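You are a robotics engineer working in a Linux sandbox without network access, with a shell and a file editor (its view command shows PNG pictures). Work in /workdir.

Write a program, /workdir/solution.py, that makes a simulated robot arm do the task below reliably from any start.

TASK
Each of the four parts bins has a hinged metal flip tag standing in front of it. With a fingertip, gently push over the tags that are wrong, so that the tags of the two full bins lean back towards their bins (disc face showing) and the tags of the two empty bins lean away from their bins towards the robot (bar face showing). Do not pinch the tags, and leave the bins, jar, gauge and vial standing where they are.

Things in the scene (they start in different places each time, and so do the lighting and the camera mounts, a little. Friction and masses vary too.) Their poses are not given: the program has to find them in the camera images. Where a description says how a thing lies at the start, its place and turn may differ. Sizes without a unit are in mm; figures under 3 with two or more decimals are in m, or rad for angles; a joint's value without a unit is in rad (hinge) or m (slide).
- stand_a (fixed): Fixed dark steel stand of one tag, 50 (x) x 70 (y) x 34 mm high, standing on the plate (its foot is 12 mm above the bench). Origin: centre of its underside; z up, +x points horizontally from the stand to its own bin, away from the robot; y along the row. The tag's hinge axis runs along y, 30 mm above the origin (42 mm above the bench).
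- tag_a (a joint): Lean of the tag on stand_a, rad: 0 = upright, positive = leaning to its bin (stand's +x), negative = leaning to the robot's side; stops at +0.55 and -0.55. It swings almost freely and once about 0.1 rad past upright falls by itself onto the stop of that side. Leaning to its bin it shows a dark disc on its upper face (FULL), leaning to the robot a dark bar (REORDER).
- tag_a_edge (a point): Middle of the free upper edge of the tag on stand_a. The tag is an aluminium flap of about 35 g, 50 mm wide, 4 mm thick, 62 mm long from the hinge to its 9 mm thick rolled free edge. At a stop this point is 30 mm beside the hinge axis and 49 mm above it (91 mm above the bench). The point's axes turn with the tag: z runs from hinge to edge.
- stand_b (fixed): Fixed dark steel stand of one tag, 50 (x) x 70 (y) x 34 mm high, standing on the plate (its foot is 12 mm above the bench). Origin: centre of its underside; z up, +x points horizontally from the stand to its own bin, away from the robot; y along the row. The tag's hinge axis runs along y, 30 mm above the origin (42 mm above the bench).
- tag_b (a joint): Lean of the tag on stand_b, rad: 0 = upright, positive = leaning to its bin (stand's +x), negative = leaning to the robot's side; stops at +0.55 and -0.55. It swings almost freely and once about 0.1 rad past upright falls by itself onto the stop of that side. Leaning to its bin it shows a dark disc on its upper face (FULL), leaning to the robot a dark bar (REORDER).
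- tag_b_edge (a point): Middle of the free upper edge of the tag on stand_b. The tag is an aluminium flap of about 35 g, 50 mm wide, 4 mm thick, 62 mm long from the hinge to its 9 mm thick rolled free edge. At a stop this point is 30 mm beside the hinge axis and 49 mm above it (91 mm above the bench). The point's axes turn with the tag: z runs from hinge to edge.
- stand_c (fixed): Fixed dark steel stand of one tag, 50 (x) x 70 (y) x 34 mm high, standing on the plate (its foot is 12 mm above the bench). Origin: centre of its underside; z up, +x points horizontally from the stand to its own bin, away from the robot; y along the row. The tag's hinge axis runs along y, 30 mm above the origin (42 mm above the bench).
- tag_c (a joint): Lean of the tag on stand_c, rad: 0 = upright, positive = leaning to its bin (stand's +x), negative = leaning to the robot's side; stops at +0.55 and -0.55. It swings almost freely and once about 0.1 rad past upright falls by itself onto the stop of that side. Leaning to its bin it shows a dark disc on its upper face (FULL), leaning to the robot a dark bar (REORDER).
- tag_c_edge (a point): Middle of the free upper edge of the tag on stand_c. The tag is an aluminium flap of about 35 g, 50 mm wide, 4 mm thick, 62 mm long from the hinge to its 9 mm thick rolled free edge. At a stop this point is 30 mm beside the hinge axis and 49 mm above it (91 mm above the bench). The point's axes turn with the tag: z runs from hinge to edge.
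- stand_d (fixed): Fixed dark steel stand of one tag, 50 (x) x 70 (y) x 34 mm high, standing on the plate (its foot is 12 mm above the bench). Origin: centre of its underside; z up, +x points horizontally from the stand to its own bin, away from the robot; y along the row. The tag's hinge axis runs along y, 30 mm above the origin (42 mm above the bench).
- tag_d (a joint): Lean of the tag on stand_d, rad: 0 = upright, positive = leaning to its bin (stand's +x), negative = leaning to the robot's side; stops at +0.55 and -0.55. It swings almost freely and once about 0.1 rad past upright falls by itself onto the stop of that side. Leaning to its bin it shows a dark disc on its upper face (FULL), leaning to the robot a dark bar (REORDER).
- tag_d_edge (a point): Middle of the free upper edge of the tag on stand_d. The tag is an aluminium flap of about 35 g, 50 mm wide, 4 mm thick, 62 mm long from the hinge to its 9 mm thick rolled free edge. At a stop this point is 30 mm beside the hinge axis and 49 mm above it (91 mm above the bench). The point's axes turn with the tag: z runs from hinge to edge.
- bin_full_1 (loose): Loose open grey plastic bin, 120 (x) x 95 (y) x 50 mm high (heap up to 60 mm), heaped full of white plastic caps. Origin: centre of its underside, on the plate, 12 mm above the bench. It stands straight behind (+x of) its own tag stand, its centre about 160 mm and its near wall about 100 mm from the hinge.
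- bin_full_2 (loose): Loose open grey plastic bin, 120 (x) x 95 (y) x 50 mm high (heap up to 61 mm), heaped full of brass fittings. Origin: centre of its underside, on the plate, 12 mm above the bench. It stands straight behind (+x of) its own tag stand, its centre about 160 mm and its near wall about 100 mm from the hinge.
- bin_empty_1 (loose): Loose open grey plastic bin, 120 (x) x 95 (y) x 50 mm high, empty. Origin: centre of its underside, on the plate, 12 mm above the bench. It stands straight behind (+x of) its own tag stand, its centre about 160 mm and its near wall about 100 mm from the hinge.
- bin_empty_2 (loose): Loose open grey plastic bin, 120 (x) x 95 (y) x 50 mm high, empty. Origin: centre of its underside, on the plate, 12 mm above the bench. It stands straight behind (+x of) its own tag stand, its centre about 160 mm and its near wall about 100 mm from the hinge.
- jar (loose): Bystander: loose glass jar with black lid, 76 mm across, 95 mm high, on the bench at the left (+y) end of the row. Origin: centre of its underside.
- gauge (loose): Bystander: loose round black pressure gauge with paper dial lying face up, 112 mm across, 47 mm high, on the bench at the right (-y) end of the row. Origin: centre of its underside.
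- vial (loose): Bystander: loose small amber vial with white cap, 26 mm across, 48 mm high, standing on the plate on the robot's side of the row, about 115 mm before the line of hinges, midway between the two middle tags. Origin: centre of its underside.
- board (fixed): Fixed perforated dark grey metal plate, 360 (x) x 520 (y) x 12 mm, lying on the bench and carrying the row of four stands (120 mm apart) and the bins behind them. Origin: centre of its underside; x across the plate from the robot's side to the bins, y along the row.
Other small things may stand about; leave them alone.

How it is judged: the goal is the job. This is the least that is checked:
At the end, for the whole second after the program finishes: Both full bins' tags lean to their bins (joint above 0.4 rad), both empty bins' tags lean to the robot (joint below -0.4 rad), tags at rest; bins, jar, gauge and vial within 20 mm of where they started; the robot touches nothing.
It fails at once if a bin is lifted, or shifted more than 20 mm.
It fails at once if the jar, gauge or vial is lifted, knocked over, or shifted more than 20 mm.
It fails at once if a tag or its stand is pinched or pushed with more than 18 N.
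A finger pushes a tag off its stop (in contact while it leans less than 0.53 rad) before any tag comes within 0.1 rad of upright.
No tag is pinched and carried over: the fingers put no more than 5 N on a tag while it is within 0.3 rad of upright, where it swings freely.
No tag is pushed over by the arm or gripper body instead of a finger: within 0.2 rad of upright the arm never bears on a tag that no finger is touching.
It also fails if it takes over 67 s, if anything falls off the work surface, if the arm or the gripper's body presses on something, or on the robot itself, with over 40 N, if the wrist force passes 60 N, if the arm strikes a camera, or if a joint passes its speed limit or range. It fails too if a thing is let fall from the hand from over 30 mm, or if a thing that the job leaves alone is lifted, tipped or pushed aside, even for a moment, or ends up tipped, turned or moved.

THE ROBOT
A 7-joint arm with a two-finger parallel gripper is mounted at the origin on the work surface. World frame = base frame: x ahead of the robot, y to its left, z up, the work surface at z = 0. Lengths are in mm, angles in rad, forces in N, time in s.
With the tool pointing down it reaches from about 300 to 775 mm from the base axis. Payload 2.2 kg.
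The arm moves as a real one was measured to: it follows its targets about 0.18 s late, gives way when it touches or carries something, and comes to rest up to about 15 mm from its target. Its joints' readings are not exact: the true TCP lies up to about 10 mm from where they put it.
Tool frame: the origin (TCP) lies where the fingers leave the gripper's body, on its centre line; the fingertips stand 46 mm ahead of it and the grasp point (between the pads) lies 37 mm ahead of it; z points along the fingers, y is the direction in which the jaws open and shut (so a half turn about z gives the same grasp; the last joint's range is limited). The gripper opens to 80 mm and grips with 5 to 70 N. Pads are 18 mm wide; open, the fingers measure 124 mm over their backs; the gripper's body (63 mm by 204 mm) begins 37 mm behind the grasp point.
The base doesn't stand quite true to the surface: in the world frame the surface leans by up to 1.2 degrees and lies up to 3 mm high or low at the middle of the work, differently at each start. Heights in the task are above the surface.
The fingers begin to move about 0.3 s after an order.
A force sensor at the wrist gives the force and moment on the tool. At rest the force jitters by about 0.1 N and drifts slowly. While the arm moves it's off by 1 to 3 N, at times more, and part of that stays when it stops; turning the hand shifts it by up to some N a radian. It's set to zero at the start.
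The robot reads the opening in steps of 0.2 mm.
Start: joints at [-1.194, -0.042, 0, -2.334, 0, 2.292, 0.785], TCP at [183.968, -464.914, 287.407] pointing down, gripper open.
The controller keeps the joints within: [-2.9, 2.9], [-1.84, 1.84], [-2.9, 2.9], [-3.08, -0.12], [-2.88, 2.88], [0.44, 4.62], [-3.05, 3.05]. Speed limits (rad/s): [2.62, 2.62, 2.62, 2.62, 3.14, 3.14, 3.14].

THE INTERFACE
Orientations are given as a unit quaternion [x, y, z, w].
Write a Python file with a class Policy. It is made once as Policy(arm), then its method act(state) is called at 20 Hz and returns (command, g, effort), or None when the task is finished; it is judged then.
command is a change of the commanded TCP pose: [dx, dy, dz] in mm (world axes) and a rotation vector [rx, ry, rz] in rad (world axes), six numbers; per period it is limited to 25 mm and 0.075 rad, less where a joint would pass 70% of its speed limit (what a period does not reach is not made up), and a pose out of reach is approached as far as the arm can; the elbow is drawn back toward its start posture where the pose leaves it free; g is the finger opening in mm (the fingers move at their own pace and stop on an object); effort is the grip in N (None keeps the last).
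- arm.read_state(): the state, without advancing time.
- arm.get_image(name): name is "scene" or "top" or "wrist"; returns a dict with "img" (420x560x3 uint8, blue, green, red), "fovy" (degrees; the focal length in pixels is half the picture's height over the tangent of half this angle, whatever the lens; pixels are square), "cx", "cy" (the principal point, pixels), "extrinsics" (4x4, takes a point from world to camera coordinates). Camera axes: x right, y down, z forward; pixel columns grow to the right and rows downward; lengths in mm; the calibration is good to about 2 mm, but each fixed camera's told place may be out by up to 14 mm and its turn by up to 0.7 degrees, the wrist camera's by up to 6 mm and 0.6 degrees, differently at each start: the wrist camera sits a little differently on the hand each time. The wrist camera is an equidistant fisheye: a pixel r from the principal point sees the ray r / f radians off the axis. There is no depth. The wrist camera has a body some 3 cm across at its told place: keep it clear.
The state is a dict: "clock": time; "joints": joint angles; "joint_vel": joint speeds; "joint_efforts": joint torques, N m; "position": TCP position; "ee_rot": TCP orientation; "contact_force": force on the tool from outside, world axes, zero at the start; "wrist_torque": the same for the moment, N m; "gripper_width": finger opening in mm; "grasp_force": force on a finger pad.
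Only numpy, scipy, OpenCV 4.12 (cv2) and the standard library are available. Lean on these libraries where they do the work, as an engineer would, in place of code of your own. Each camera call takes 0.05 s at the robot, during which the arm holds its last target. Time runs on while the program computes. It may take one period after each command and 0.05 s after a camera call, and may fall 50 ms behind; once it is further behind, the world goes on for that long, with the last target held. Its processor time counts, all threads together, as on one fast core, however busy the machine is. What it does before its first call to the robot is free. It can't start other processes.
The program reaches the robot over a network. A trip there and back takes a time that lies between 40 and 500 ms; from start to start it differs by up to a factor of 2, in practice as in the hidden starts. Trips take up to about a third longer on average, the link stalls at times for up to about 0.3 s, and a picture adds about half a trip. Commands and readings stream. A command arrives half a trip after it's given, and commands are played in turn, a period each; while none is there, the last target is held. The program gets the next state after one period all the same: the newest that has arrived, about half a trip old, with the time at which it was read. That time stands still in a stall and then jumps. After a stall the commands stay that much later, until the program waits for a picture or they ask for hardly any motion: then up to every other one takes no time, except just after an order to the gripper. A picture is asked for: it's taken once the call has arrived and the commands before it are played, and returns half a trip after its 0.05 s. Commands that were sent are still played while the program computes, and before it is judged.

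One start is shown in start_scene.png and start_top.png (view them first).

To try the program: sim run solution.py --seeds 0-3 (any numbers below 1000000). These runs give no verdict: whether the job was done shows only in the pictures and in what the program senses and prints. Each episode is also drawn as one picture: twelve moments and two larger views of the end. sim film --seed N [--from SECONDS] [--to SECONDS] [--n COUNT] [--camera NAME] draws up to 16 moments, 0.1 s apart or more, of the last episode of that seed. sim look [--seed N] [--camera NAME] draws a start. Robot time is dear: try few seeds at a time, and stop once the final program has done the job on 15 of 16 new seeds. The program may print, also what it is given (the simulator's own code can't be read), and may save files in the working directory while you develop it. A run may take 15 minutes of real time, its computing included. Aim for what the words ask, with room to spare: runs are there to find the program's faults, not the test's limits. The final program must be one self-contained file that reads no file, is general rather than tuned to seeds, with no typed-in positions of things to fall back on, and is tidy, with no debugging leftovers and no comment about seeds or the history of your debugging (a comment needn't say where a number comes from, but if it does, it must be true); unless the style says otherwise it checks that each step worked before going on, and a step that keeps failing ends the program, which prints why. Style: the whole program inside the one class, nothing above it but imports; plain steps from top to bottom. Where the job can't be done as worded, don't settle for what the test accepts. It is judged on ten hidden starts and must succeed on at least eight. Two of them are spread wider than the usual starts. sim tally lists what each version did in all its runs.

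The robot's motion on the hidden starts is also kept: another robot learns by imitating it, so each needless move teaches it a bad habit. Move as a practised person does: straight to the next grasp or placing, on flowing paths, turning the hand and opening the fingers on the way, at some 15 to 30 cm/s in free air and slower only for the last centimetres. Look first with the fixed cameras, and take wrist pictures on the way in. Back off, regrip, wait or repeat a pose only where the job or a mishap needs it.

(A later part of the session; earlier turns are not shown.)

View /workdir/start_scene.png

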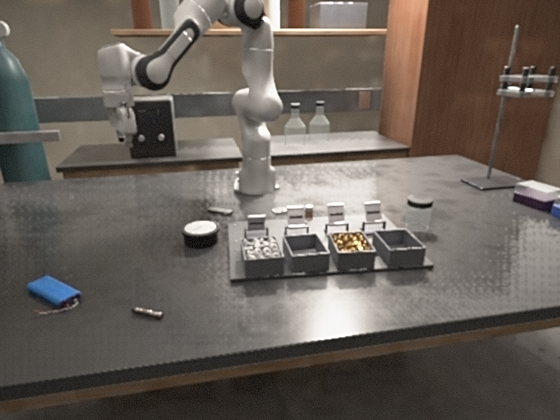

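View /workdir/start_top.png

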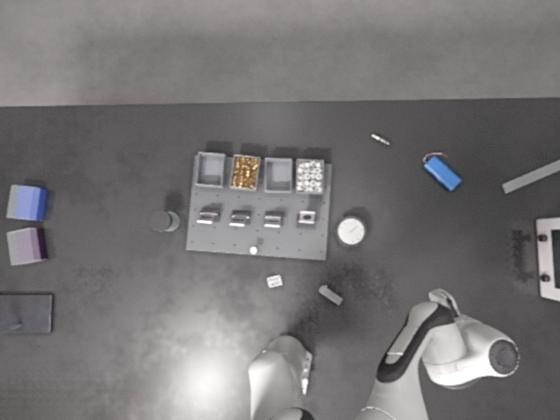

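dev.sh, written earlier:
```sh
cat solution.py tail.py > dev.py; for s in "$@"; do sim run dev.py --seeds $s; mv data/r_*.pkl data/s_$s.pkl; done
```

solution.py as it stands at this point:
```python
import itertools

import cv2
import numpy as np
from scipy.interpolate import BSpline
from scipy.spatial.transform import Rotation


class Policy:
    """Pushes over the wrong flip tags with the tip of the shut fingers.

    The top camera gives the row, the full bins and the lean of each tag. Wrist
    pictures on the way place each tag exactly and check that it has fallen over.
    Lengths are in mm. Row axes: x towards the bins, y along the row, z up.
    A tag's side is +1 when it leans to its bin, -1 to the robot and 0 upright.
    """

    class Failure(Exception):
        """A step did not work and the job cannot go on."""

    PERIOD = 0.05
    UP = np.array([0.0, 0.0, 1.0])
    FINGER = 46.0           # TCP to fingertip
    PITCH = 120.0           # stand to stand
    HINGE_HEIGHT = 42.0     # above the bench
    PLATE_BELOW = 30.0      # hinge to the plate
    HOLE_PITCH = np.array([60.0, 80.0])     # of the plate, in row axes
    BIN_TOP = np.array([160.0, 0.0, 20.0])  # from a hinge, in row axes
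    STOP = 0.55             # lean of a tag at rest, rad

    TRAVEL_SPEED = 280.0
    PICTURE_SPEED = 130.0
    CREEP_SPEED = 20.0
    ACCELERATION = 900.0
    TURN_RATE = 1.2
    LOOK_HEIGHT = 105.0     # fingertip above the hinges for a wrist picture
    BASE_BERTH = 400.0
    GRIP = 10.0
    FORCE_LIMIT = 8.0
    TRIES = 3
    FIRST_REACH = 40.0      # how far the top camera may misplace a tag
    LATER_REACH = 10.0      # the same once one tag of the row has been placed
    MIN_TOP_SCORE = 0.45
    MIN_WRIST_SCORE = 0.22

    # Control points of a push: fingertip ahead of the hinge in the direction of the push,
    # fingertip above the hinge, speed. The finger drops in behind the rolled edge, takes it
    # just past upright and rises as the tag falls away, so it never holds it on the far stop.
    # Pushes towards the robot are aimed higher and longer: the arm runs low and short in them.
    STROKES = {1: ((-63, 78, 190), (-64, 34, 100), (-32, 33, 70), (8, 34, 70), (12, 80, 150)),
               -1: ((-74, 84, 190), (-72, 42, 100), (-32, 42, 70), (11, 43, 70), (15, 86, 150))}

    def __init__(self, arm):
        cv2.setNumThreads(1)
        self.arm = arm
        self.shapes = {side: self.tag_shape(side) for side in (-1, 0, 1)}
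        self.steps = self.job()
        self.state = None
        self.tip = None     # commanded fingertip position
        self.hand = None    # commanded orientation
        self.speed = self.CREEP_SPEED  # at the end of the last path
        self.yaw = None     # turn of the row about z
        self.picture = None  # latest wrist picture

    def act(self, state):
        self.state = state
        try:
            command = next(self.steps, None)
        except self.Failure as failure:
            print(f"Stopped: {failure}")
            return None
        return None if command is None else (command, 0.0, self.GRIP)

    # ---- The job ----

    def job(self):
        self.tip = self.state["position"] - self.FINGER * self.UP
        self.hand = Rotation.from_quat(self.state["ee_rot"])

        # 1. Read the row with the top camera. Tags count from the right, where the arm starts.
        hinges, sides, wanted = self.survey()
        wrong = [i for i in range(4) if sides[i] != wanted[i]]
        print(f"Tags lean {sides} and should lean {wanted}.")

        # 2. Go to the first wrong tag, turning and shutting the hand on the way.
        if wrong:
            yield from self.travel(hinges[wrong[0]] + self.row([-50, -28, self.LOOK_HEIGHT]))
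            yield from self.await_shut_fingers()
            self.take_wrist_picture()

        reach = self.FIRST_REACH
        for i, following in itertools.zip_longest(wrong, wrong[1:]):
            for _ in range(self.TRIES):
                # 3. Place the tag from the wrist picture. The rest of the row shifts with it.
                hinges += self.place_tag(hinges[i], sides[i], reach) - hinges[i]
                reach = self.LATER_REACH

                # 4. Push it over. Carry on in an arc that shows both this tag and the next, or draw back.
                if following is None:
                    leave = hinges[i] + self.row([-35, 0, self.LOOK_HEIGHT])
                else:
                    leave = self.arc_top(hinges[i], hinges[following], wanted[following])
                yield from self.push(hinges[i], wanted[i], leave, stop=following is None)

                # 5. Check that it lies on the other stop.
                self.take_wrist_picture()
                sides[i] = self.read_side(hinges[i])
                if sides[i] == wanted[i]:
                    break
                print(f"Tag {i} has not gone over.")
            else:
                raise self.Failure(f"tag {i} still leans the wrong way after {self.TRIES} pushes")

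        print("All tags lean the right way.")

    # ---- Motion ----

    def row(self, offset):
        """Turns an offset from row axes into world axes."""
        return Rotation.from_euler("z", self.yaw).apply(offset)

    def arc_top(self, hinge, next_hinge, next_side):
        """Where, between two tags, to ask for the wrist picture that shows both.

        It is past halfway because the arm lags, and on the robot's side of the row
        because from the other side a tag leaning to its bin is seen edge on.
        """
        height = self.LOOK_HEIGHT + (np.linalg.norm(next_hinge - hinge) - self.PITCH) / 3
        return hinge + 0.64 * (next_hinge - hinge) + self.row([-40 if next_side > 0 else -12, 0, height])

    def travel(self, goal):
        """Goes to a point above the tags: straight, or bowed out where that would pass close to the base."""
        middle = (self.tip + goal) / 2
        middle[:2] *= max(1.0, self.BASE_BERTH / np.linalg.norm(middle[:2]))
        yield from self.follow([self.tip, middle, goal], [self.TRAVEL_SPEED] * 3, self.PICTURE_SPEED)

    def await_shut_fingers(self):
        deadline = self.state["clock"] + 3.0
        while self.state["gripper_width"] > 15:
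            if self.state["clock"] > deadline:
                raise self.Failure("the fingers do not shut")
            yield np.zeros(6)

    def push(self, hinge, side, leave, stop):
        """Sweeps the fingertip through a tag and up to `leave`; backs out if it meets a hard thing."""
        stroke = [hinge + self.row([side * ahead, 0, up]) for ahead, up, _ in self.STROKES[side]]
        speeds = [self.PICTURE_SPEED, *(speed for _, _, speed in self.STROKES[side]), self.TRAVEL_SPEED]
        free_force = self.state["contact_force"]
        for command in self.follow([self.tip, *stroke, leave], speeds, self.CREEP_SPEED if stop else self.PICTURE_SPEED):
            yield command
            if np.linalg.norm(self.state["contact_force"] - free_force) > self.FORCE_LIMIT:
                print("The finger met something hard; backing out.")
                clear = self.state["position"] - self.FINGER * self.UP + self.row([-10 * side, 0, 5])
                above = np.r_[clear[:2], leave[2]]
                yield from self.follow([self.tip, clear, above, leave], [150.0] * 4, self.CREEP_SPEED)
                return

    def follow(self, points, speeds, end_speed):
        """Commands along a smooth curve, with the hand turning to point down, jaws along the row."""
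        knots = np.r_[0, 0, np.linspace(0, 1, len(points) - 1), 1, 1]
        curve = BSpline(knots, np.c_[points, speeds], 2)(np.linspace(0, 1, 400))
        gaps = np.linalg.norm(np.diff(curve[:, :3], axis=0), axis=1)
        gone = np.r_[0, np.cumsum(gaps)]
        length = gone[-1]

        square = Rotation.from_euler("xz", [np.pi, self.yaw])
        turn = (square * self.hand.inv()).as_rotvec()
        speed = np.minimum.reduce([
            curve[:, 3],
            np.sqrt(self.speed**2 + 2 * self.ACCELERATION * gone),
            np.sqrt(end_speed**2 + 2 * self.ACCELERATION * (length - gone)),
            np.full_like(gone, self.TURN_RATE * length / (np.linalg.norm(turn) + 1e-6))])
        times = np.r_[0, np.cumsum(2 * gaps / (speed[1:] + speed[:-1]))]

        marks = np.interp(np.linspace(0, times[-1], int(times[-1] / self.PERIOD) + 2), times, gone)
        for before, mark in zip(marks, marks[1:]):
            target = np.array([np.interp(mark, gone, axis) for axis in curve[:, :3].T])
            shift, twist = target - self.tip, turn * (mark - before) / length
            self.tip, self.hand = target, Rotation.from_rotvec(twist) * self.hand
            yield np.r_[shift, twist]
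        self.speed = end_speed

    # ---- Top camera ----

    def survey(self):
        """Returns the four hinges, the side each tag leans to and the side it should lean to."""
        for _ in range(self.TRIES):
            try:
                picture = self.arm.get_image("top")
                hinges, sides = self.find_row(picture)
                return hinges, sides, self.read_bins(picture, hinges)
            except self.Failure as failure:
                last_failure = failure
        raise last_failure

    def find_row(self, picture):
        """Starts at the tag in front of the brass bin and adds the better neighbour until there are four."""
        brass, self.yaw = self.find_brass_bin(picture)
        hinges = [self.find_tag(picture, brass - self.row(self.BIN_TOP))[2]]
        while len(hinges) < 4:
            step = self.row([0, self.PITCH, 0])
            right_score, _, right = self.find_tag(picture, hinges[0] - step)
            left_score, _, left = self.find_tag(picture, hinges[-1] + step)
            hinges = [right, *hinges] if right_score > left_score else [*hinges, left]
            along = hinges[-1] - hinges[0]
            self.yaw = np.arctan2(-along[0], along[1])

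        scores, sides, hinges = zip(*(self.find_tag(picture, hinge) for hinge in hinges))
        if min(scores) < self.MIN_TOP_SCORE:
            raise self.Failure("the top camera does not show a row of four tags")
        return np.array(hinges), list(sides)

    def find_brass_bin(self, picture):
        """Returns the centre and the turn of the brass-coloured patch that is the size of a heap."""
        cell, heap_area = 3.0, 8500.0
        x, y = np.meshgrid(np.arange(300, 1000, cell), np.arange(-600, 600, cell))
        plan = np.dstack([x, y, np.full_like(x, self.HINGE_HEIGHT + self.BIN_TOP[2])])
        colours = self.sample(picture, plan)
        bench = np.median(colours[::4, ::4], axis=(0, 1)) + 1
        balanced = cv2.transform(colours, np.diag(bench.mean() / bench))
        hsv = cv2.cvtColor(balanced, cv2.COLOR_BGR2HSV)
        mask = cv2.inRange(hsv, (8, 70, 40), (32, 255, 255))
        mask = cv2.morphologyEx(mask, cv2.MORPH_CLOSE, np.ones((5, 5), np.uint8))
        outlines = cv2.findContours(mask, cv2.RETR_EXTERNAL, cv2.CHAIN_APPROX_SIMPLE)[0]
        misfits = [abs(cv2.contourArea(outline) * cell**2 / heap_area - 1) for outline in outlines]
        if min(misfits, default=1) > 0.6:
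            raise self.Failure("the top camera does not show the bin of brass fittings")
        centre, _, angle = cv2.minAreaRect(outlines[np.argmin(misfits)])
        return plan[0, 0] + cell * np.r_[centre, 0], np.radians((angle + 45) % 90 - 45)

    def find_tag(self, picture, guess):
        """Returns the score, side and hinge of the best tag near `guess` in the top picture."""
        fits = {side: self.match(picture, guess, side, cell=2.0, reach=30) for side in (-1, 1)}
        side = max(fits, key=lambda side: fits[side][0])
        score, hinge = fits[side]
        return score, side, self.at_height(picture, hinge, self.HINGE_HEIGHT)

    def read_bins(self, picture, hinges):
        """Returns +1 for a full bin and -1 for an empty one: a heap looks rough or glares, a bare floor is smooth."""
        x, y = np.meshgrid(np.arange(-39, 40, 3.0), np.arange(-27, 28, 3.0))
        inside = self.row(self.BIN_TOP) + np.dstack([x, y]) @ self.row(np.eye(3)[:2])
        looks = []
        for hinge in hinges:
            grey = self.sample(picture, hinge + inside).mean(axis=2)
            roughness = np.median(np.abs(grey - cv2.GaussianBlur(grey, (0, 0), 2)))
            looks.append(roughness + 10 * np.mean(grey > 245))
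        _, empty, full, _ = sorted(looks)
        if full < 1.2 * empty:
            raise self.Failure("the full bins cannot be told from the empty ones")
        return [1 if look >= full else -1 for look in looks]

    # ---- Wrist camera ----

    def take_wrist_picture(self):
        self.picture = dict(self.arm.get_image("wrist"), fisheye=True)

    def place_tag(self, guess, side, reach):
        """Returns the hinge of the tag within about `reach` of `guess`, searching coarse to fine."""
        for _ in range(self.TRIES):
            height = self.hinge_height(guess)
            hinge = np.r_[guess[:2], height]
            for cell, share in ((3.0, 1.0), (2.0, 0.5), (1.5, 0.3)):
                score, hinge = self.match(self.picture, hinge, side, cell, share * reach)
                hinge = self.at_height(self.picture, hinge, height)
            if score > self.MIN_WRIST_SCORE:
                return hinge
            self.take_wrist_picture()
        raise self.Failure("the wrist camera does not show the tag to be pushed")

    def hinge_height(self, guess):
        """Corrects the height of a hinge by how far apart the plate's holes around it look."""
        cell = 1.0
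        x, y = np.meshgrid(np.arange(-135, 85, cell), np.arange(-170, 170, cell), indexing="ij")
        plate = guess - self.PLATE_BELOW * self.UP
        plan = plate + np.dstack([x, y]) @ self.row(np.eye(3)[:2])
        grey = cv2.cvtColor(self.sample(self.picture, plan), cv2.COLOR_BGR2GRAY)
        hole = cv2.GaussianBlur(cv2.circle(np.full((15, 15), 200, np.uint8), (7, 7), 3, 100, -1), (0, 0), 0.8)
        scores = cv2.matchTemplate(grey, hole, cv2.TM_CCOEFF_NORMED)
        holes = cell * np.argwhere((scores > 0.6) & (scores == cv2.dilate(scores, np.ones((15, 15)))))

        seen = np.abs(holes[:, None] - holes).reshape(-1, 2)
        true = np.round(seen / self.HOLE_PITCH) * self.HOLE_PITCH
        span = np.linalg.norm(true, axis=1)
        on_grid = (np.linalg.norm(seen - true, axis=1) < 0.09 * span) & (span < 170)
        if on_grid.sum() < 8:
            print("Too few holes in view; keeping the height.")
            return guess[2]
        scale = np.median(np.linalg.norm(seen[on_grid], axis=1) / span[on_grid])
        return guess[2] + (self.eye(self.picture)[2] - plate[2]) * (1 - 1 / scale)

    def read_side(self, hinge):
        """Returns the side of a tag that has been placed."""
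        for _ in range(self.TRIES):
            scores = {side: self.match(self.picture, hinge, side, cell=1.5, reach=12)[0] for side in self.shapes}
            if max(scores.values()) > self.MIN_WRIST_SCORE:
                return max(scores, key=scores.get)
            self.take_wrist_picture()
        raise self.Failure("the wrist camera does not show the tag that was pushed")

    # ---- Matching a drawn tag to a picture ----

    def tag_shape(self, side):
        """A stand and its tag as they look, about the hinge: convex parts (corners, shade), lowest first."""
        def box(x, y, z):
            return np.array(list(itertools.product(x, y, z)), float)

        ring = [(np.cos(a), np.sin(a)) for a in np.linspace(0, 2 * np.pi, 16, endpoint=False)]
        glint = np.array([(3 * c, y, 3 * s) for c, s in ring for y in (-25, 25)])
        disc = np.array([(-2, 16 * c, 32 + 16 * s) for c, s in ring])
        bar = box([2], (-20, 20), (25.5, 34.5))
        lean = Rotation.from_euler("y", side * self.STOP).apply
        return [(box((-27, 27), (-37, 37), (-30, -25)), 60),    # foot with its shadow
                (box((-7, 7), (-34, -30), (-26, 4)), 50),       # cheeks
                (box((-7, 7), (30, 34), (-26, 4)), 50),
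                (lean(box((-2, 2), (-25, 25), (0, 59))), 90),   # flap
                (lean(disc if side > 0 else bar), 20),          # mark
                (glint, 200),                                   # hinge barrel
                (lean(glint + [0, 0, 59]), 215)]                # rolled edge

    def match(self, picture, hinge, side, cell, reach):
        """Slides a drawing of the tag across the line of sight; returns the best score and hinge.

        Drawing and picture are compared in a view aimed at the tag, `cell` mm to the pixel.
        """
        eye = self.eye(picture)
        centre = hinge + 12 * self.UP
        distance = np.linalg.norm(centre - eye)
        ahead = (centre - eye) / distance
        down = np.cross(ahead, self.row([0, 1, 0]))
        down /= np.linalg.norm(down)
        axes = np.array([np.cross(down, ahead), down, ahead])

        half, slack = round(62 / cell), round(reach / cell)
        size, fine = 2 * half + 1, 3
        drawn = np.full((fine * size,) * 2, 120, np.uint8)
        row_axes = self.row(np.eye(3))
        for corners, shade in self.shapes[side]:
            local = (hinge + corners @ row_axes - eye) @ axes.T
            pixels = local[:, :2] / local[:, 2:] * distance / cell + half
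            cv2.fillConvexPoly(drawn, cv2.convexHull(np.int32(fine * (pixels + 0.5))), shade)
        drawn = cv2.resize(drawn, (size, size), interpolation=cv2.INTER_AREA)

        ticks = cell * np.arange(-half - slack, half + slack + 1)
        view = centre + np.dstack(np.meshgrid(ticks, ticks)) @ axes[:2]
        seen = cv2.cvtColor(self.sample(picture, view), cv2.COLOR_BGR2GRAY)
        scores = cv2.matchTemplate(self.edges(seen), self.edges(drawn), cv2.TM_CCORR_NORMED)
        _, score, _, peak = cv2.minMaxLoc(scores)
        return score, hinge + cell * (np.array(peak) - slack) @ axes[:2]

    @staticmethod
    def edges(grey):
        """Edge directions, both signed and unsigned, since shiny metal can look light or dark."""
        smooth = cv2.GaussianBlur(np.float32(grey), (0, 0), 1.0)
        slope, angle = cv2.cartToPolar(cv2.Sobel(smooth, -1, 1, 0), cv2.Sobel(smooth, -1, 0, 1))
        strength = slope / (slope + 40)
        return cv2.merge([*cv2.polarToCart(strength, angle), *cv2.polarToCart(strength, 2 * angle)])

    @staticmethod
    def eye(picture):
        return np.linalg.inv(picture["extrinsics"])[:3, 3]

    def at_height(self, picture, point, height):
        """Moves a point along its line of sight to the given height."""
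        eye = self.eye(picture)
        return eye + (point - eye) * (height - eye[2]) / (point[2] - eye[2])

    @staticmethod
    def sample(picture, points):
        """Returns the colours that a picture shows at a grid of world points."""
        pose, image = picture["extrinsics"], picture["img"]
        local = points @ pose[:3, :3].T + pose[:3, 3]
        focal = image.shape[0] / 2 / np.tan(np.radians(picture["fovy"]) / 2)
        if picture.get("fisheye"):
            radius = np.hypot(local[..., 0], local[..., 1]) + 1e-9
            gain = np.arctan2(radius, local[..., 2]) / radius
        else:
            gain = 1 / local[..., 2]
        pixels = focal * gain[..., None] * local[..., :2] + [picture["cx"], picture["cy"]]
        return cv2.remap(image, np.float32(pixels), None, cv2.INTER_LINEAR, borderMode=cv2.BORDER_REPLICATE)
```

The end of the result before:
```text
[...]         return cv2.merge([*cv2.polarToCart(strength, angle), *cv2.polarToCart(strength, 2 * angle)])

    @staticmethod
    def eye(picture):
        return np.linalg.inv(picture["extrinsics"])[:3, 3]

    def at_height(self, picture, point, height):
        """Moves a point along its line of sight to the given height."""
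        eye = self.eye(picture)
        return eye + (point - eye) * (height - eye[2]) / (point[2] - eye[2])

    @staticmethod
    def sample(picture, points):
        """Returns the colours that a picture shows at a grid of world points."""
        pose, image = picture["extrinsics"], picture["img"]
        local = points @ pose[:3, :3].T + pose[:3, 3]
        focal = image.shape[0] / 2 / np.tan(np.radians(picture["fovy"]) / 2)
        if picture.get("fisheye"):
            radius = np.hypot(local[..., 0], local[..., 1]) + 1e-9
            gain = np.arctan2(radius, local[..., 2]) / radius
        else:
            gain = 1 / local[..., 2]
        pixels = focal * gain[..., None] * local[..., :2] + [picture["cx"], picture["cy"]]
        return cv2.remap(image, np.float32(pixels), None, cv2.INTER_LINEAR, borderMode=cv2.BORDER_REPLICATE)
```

```bash
cd /workdir; python3 - <<'E'
s=open('solution.py').read()
i=s.index("    PERIOD =");j=s.index("    # Control points")
s=s[:i]+'''    PERIOD = 0.05                           # s
    UP = np.array([0.0, 0.0, 1.0])
    FINGER = 46.0                           # TCP to fingertip
    PITCH = 120.0                           # stand to stand
    HINGE_HEIGHT = 42.0                     # above the bench
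    PLATE_BELOW = 30.0                      # hinge to plate
    HOLE_PITCH = np.array([60.0, 80.0])     # of the plate, in row axes, measured in pictures
    BIN_TOP = np.array([160.0, 0.0, 20.0])  # from a hinge, in row axes
    STOP = 0.55                             # lean of a tag at rest, rad

    TRAVEL_SPEED = 280.0                    # mm/s in free air
    PICTURE_SPEED = 130.0                   # mm/s when a wrist picture is asked for
    CREEP_SPEED = 20.0                      # mm/s at a start or stop
    ACCELERATION = 900.0                    # mm/s^2
    TURN_RATE = 1.2                         # rad/s
    LOOK_HEIGHT = 105.0                     # fingertip above the hinges for a wrist picture
    BASE_BERTH = 400.0                      # paths nearer the base than this are bowed out
    GRIP = 10.0                             # N, holds the empty fingers shut
    FORCE_LIMIT = 8.0                       # N, far more than a tag takes

    TRIES = 3
    FIRST_REACH = 40.0                      # how far the top camera may misplace a tag
    LATER_REACH = 10.0                      # the same once one tag of the row has been placed
    MIN_TOP_SCORE = 0.45
    MIN_WRIST_SCORE = 0.22

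'''+s[j:]
i=s.index("        self.tip = None");j=s.index("\n    def act")
s=s[:i]+'''        self.tip = None                     # commanded fingertip position
        self.hand = None                    # commanded orientation
        self.speed = self.CREEP_SPEED       # at the end of the last path
        self.yaw = None                     # turn of the row about z
        self.picture = None                 # latest wrist picture
'''+s[j:]
s=s.replace('''        free_force = self.state["contact_force"]
        for command in self.follow([self.tip, *stroke, leave], speeds, self.CREEP_SPEED if stop else self.PICTURE_SPEED):''','''        end_speed = self.CREEP_SPEED if stop else self.PICTURE_SPEED
        free_force = self.state["contact_force"]
        for command in self.follow([self.tip, *stroke, leave], speeds, end_speed):''')
open('solution.py','w').write(s)
E
sim run solution.py --seeds 100-103; sim run solution.py --seeds 104-107
```

```text
seed 100: ran (10.7 s)
  peaks (forces smoothed over 0.04 s; joint_speed as a share of its limit): {'wrist_N': 1.76, 'joint_speed': 0.2}
  printed:
    Tags lean [-1, -1, 1, -1] and should lean [1, 1, -1, -1].
    All tags lean the right way.
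seed 101: ran (10.8 s)
  peaks (forces smoothed over 0.04 s; joint_speed as a share of its limit): {'wrist_N': 1.76, 'joint_speed': 0.18}
  printed:
    Tags lean [-1, -1, 1, -1] and should lean [-1, 1, -1, 1].
    All tags lean the right way.
seed 102: ran (11.39 s)
  peaks (forces smoothed over 0.04 s; joint_speed as a share of its limit): {'wrist_N': 1.85, 'joint_speed': 0.2}
  printed:
    Tags lean [-1, -1, -1, 1] and should lean [1, 1, -1, -1].
    All tags lean the right way.
seed 103: ran (11.66 s)
  peaks (forces smoothed over 0.04 s; joint_speed as a share of its limit): {'wrist_N': 2.27, 'joint_speed': 0.23}
  printed:
    Tags lean [-1, -1, -1, 1] and should lean [1, -1, 1, -1].
    All tags lean the right way.
seed 100 drawn, picture: /workdir/pics/film_32_100.png
seed 101 drawn, picture: /workdir/pics/film_32_101.png
seed 102 drawn, picture: /workdir/pics/film_32_102.png
seed 103 drawn, picture: /workdir/pics/film_32_103.png
4 run
seed 104: ran (12.02 s)
  peaks (forces smoothed over 0.04 s; joint_speed as a share of its limit): {'wrist_N': 1.82, 'joint_speed': 0.21}
  printed:
    Tags lean [1, -1, -1, -1] and should lean [-1, -1, 1, 1].
    All tags lean the right way.
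seed 105: ran (12.17 s)
  peaks (forces smoothed over 0.04 s; joint_speed as a share of its limit): {'wrist_N': 1.76, 'joint_speed': 0.19}
  printed:
    Tags lean [1, -1, -1, -1] and should lean [-1, 1, -1, 1].
    All tags lean the right way.
seed 106: ran (6.43 s)
  peaks (forces smoothed over 0.04 s; joint_speed as a share of its limit): {'wrist_N': 2.29, 'joint_speed': 0.19}
  printed:
    Tags lean [-1, -1, -1, 1] and should lean [-1, -1, 1, 1].
    All tags lean the right way.
seed 107: ran (5.67 s)
  peaks (forces smoothed over 0.04 s; joint_speed as a share of its limit): {'wrist_N': 1.69, 'joint_speed': 0.17}
  printed:
    Tags lean [-1, -1, 1, -1] and should lean [1, -1, 1, -1].
    All tags lean the right way.
seed 104 drawn, picture: /workdir/pics/film_36_104.png
seed 105 drawn, picture: /workdir/pics/film_36_105.png
seed 106 drawn, picture: /workdir/pics/film_36_106.png
seed 107 drawn, picture: /workdir/pics/film_36_107.png
4 run
```

```bash
cd /workdir; sim run solution.py --seeds 108-111 | grep -v drawn; sim run solution.py --seeds 112-115 | grep -v drawn
python3 - <<'E'
import cv2,glob,numpy as np
for n,ss in (('a',range(100,108)),('b',range(108,116))):
    ims=[]
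    for s in ss:
        im=cv2.imread(glob.glob('pics/film_*_%d.png'%s)[0])
        a=np.hstack([im[675:1125,:600],cv2.resize(im[510:630,940:1140],(500,450),interpolation=cv2.INTER_CUBIC)]);cv2.putText(a,str(s),(250,440),0,1,(0,0,255),2);ims.append(a)
    cv2.imwrite(n+'.png',np.vstack([np.hstack(ims[i:i+2]) for i in range(0,8,2)]))
E
```

View /workdir/a.png

View /workdir/b.png

```text
seed 108: ran (11.58 s)
  peaks (forces smoothed over 0.04 s; joint_speed as a share of its limit): {'wrist_N': 1.78, 'joint_speed': 0.19}
  printed:
    Tags lean [-1, 1, -1, -1] and should lean [1, -1, -1, 1].
    All tags lean the right way.
seed 109: ran (7.26 s)
  peaks (forces smoothed over 0.04 s; joint_speed as a share of its limit): {'wrist_N': 1.74, 'joint_speed': 0.22}
  printed:
    Tags lean [-1, -1, 1, -1] and should lean [-1, -1, 1, 1].
    All tags lean the right way.
seed 110: ran (5.76 s)
  peaks (forces smoothed over 0.04 s; joint_speed as a share of its limit): {'wrist_N': 2.08, 'joint_speed': 0.19}
  printed:
    Tags lean [-1, -1, 1, -1] and should lean [1, -1, 1, -1].
    All tags lean the right way.
seed 111: ran (10.57 s)
  peaks (forces smoothed over 0.04 s; joint_speed as a share of its limit): {'wrist_N': 1.76, 'joint_speed': 0.21}
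  printed:
    Tags lean [-1, 1, -1, -1] and should lean [1, -1, 1, -1].
    All tags lean the right way.
4 run
seed 112: ran (11.6 s)
  peaks (forces smoothed over 0.04 s; joint_speed as a share of its limit): {'wrist_N': 1.84, 'joint_speed': 0.21}
  printed:
    Tags lean [-1, 1, -1, -1] and should lean [1, -1, -1, 1].
    All tags lean the right way.
seed 113: ran (11.31 s)
  peaks (forces smoothed over 0.04 s; joint_speed as a share of its limit): {'wrist_N': 1.78, 'joint_speed': 0.2}
  printed:
    Tags lean [-1, -1, -1, 1] and should lean [1, -1, 1, -1].
    All tags lean the right way.
seed 114: ran (10.62 s)
  peaks (forces smoothed over 0.04 s; joint_speed as a share of its limit): {'wrist_N': 1.79, 'joint_speed': 0.2}
  printed:
    Tags lean [-1, -1, -1, 1] and should lean [-1, 1, 1, -1].
    All tags lean the right way.
seed 115: ran (11.18 s)
  peaks (forces smoothed over 0.04 s; joint_speed as a share of its limit): {'wrist_N': 1.68, 'joint_speed': 0.22}
  printed:
    Tags lean [1, -1, -1, -1] and should lean [-1, 1, 1, -1].
    All tags lean the right way.
4 run
```

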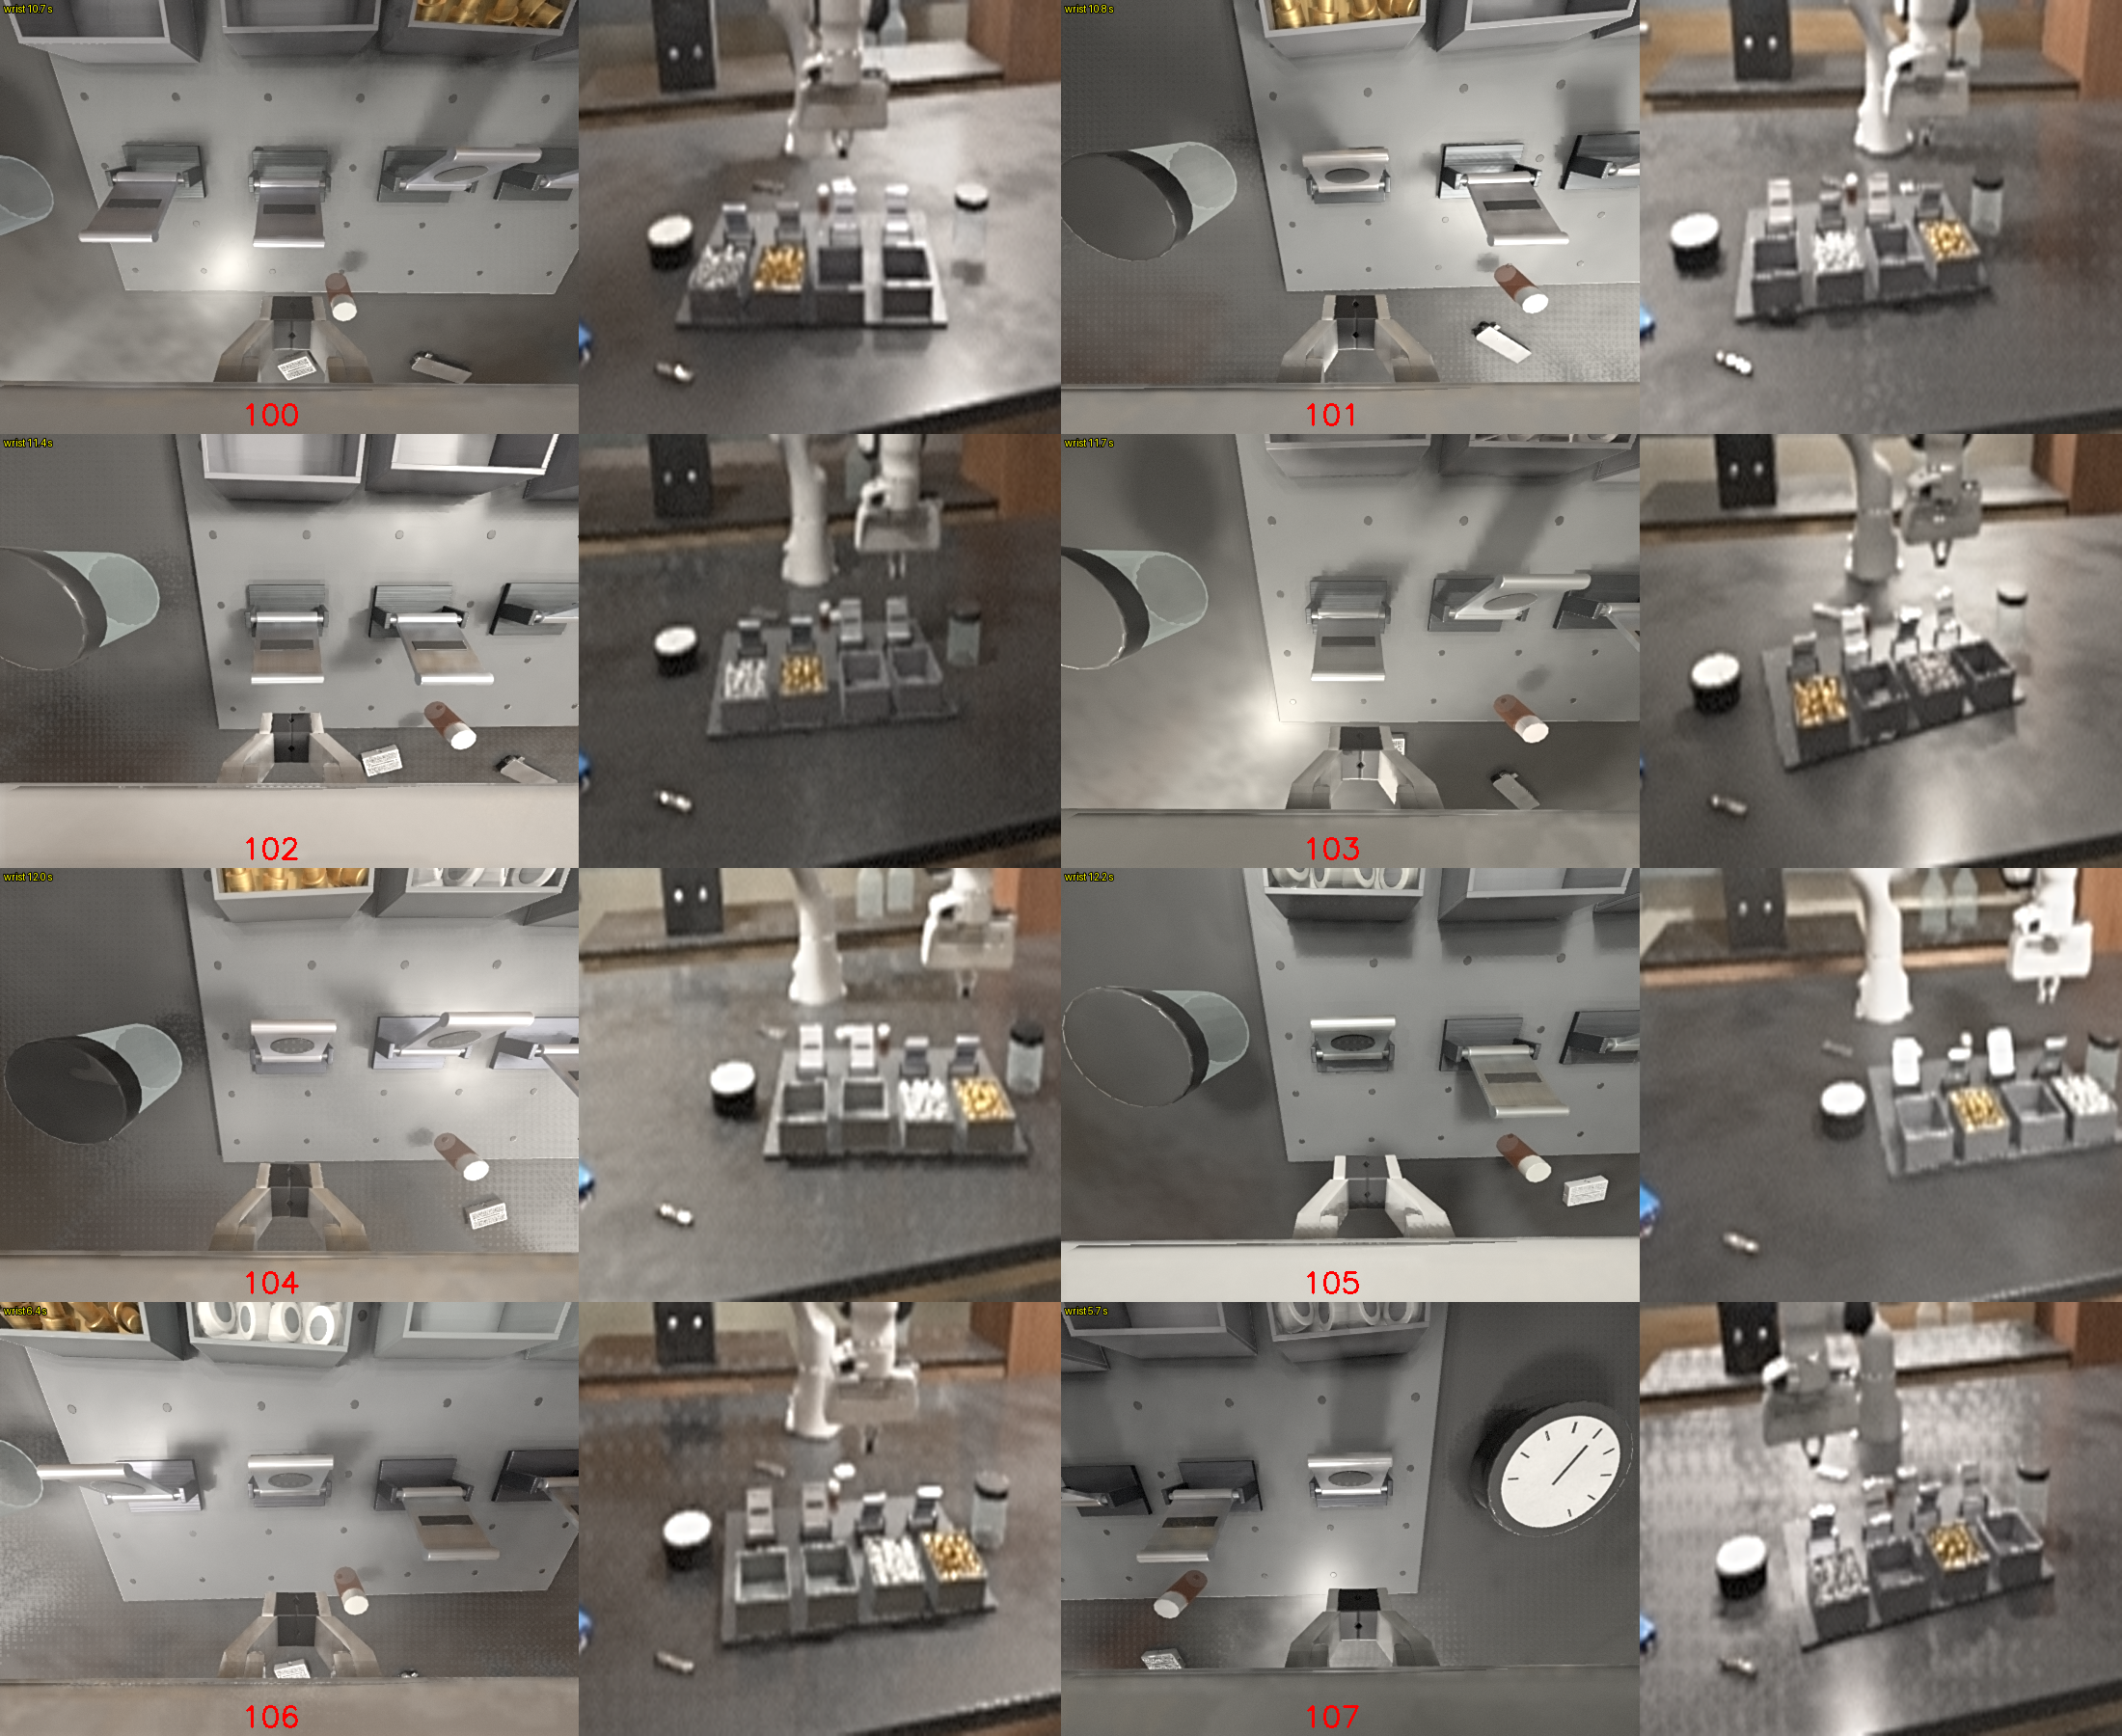

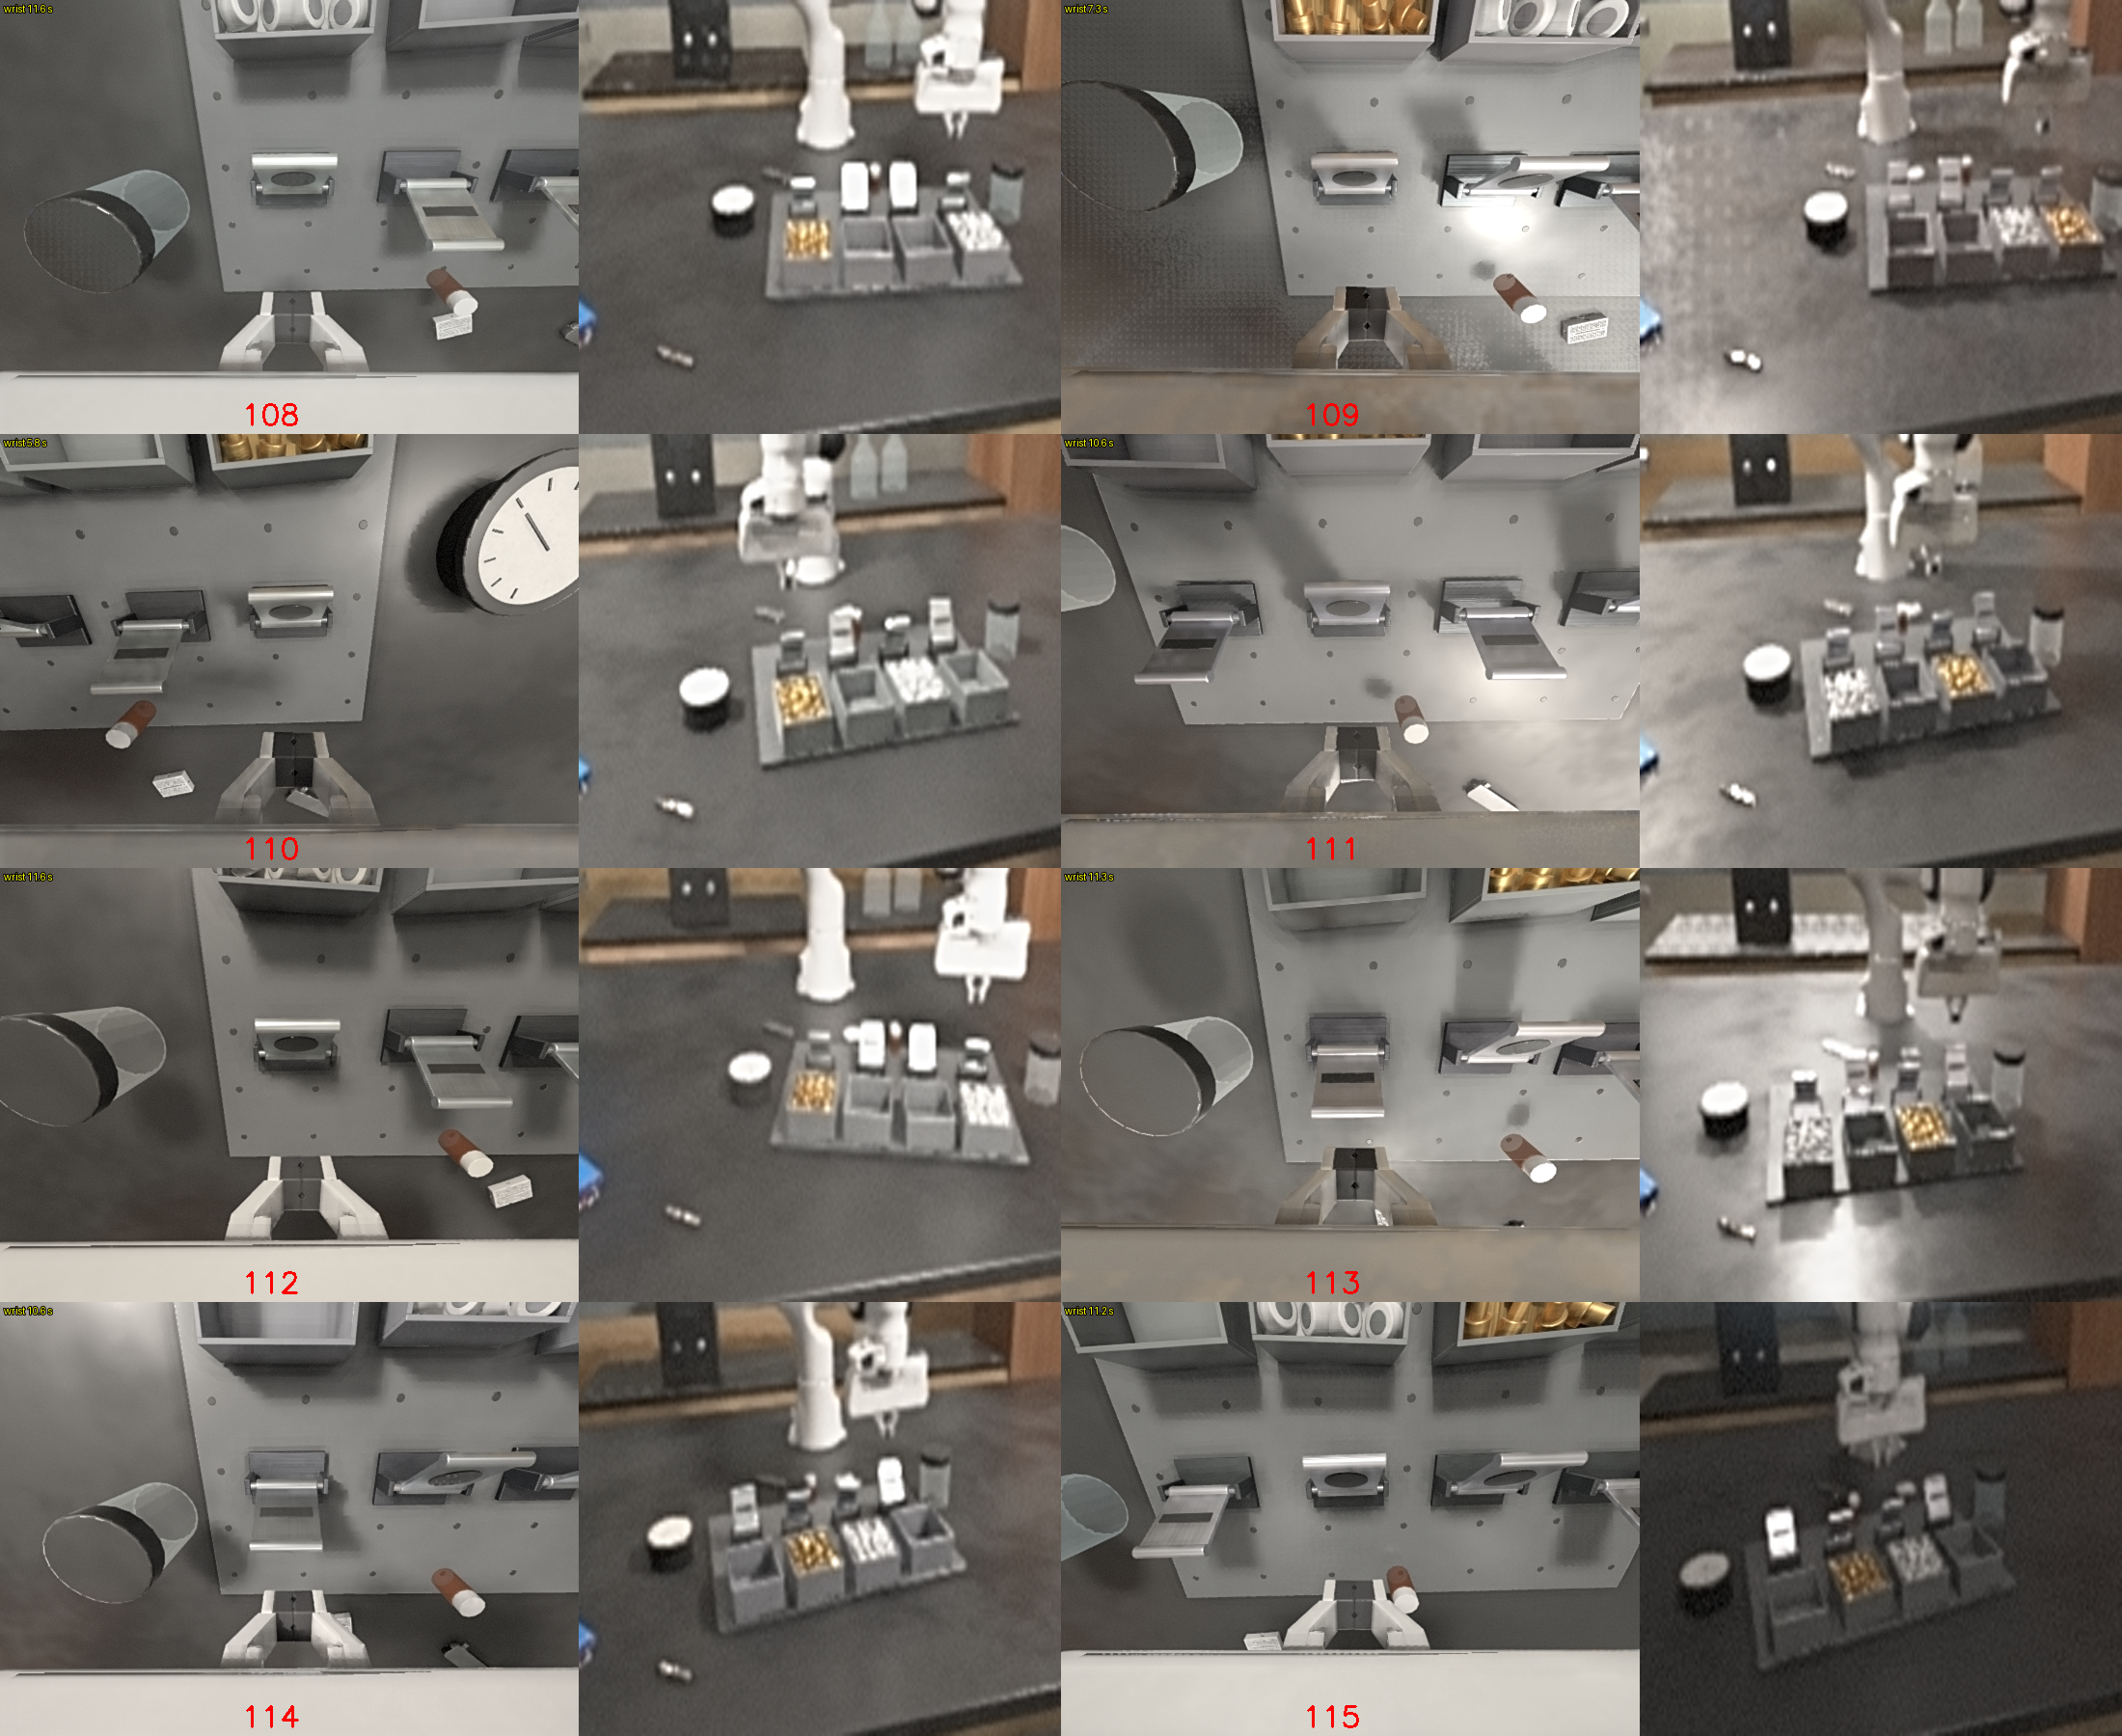

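```bash
cd /workdir; sim tally | tail -25; mkdir -p dev; mv t[0-9].py v.py ds.py holes.py pics.py plot.py probe*.py tail.py dev.py fault.py dev.sh a.png b.png data dev/; rm -rf __pycache__; ls; grep -nE "pickle|dbg|self\.mg|open\(" solution.py
```

```text
version 1, probe.py: 2 runs, on seeds 0-1; peak wrist force 0 N, highest fall 0 mm, largest shift of a thing to be left alone 0 mm
version 2, probe.py: 10 runs, on seeds 2-11; peak wrist force 0 N, highest fall 0 mm, largest shift of a thing to be left alone 0 mm
version 3, probe2.py: 3 runs, on seeds 2,4,8; peak wrist force 2 N, highest fall 0 mm, largest shift of a thing to be left alone 0 mm
version 4, dev.py: 3 runs, on seeds 0-2; peak wrist force 2 N, highest fall 0 mm, largest shift of a thing to be left alone 0 mm
version 5, dev.py: 4 runs, on seeds 0-1,3,5; peak wrist force 5 N, highest fall 0 mm, largest shift of a thing to be left alone 0 mm
version 6, dev.py: 4 runs, on seeds 0,9,20-21; peak wrist force 2 N, highest fall 0 mm, largest shift of a thing to be left alone 0 mm
version 7, fault.py: 1 runs, on seeds 21; peak wrist force 7 N, highest fall 0 mm, largest shift of a thing to be left alone 0 mm
version 8, fault.py: 1 runs, on seeds 3; peak wrist force 38 N, highest fall 0 mm, largest shift of a thing to be left alone 0 mm
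version 9, solution.py as it stands: 16 runs, on seeds 100-115; peak wrist force 2 N, highest fall 0 mm, largest shift of a thing to be left alone 0 mm
dev
pics
solution.py
start_scene.png
start_top.png
```

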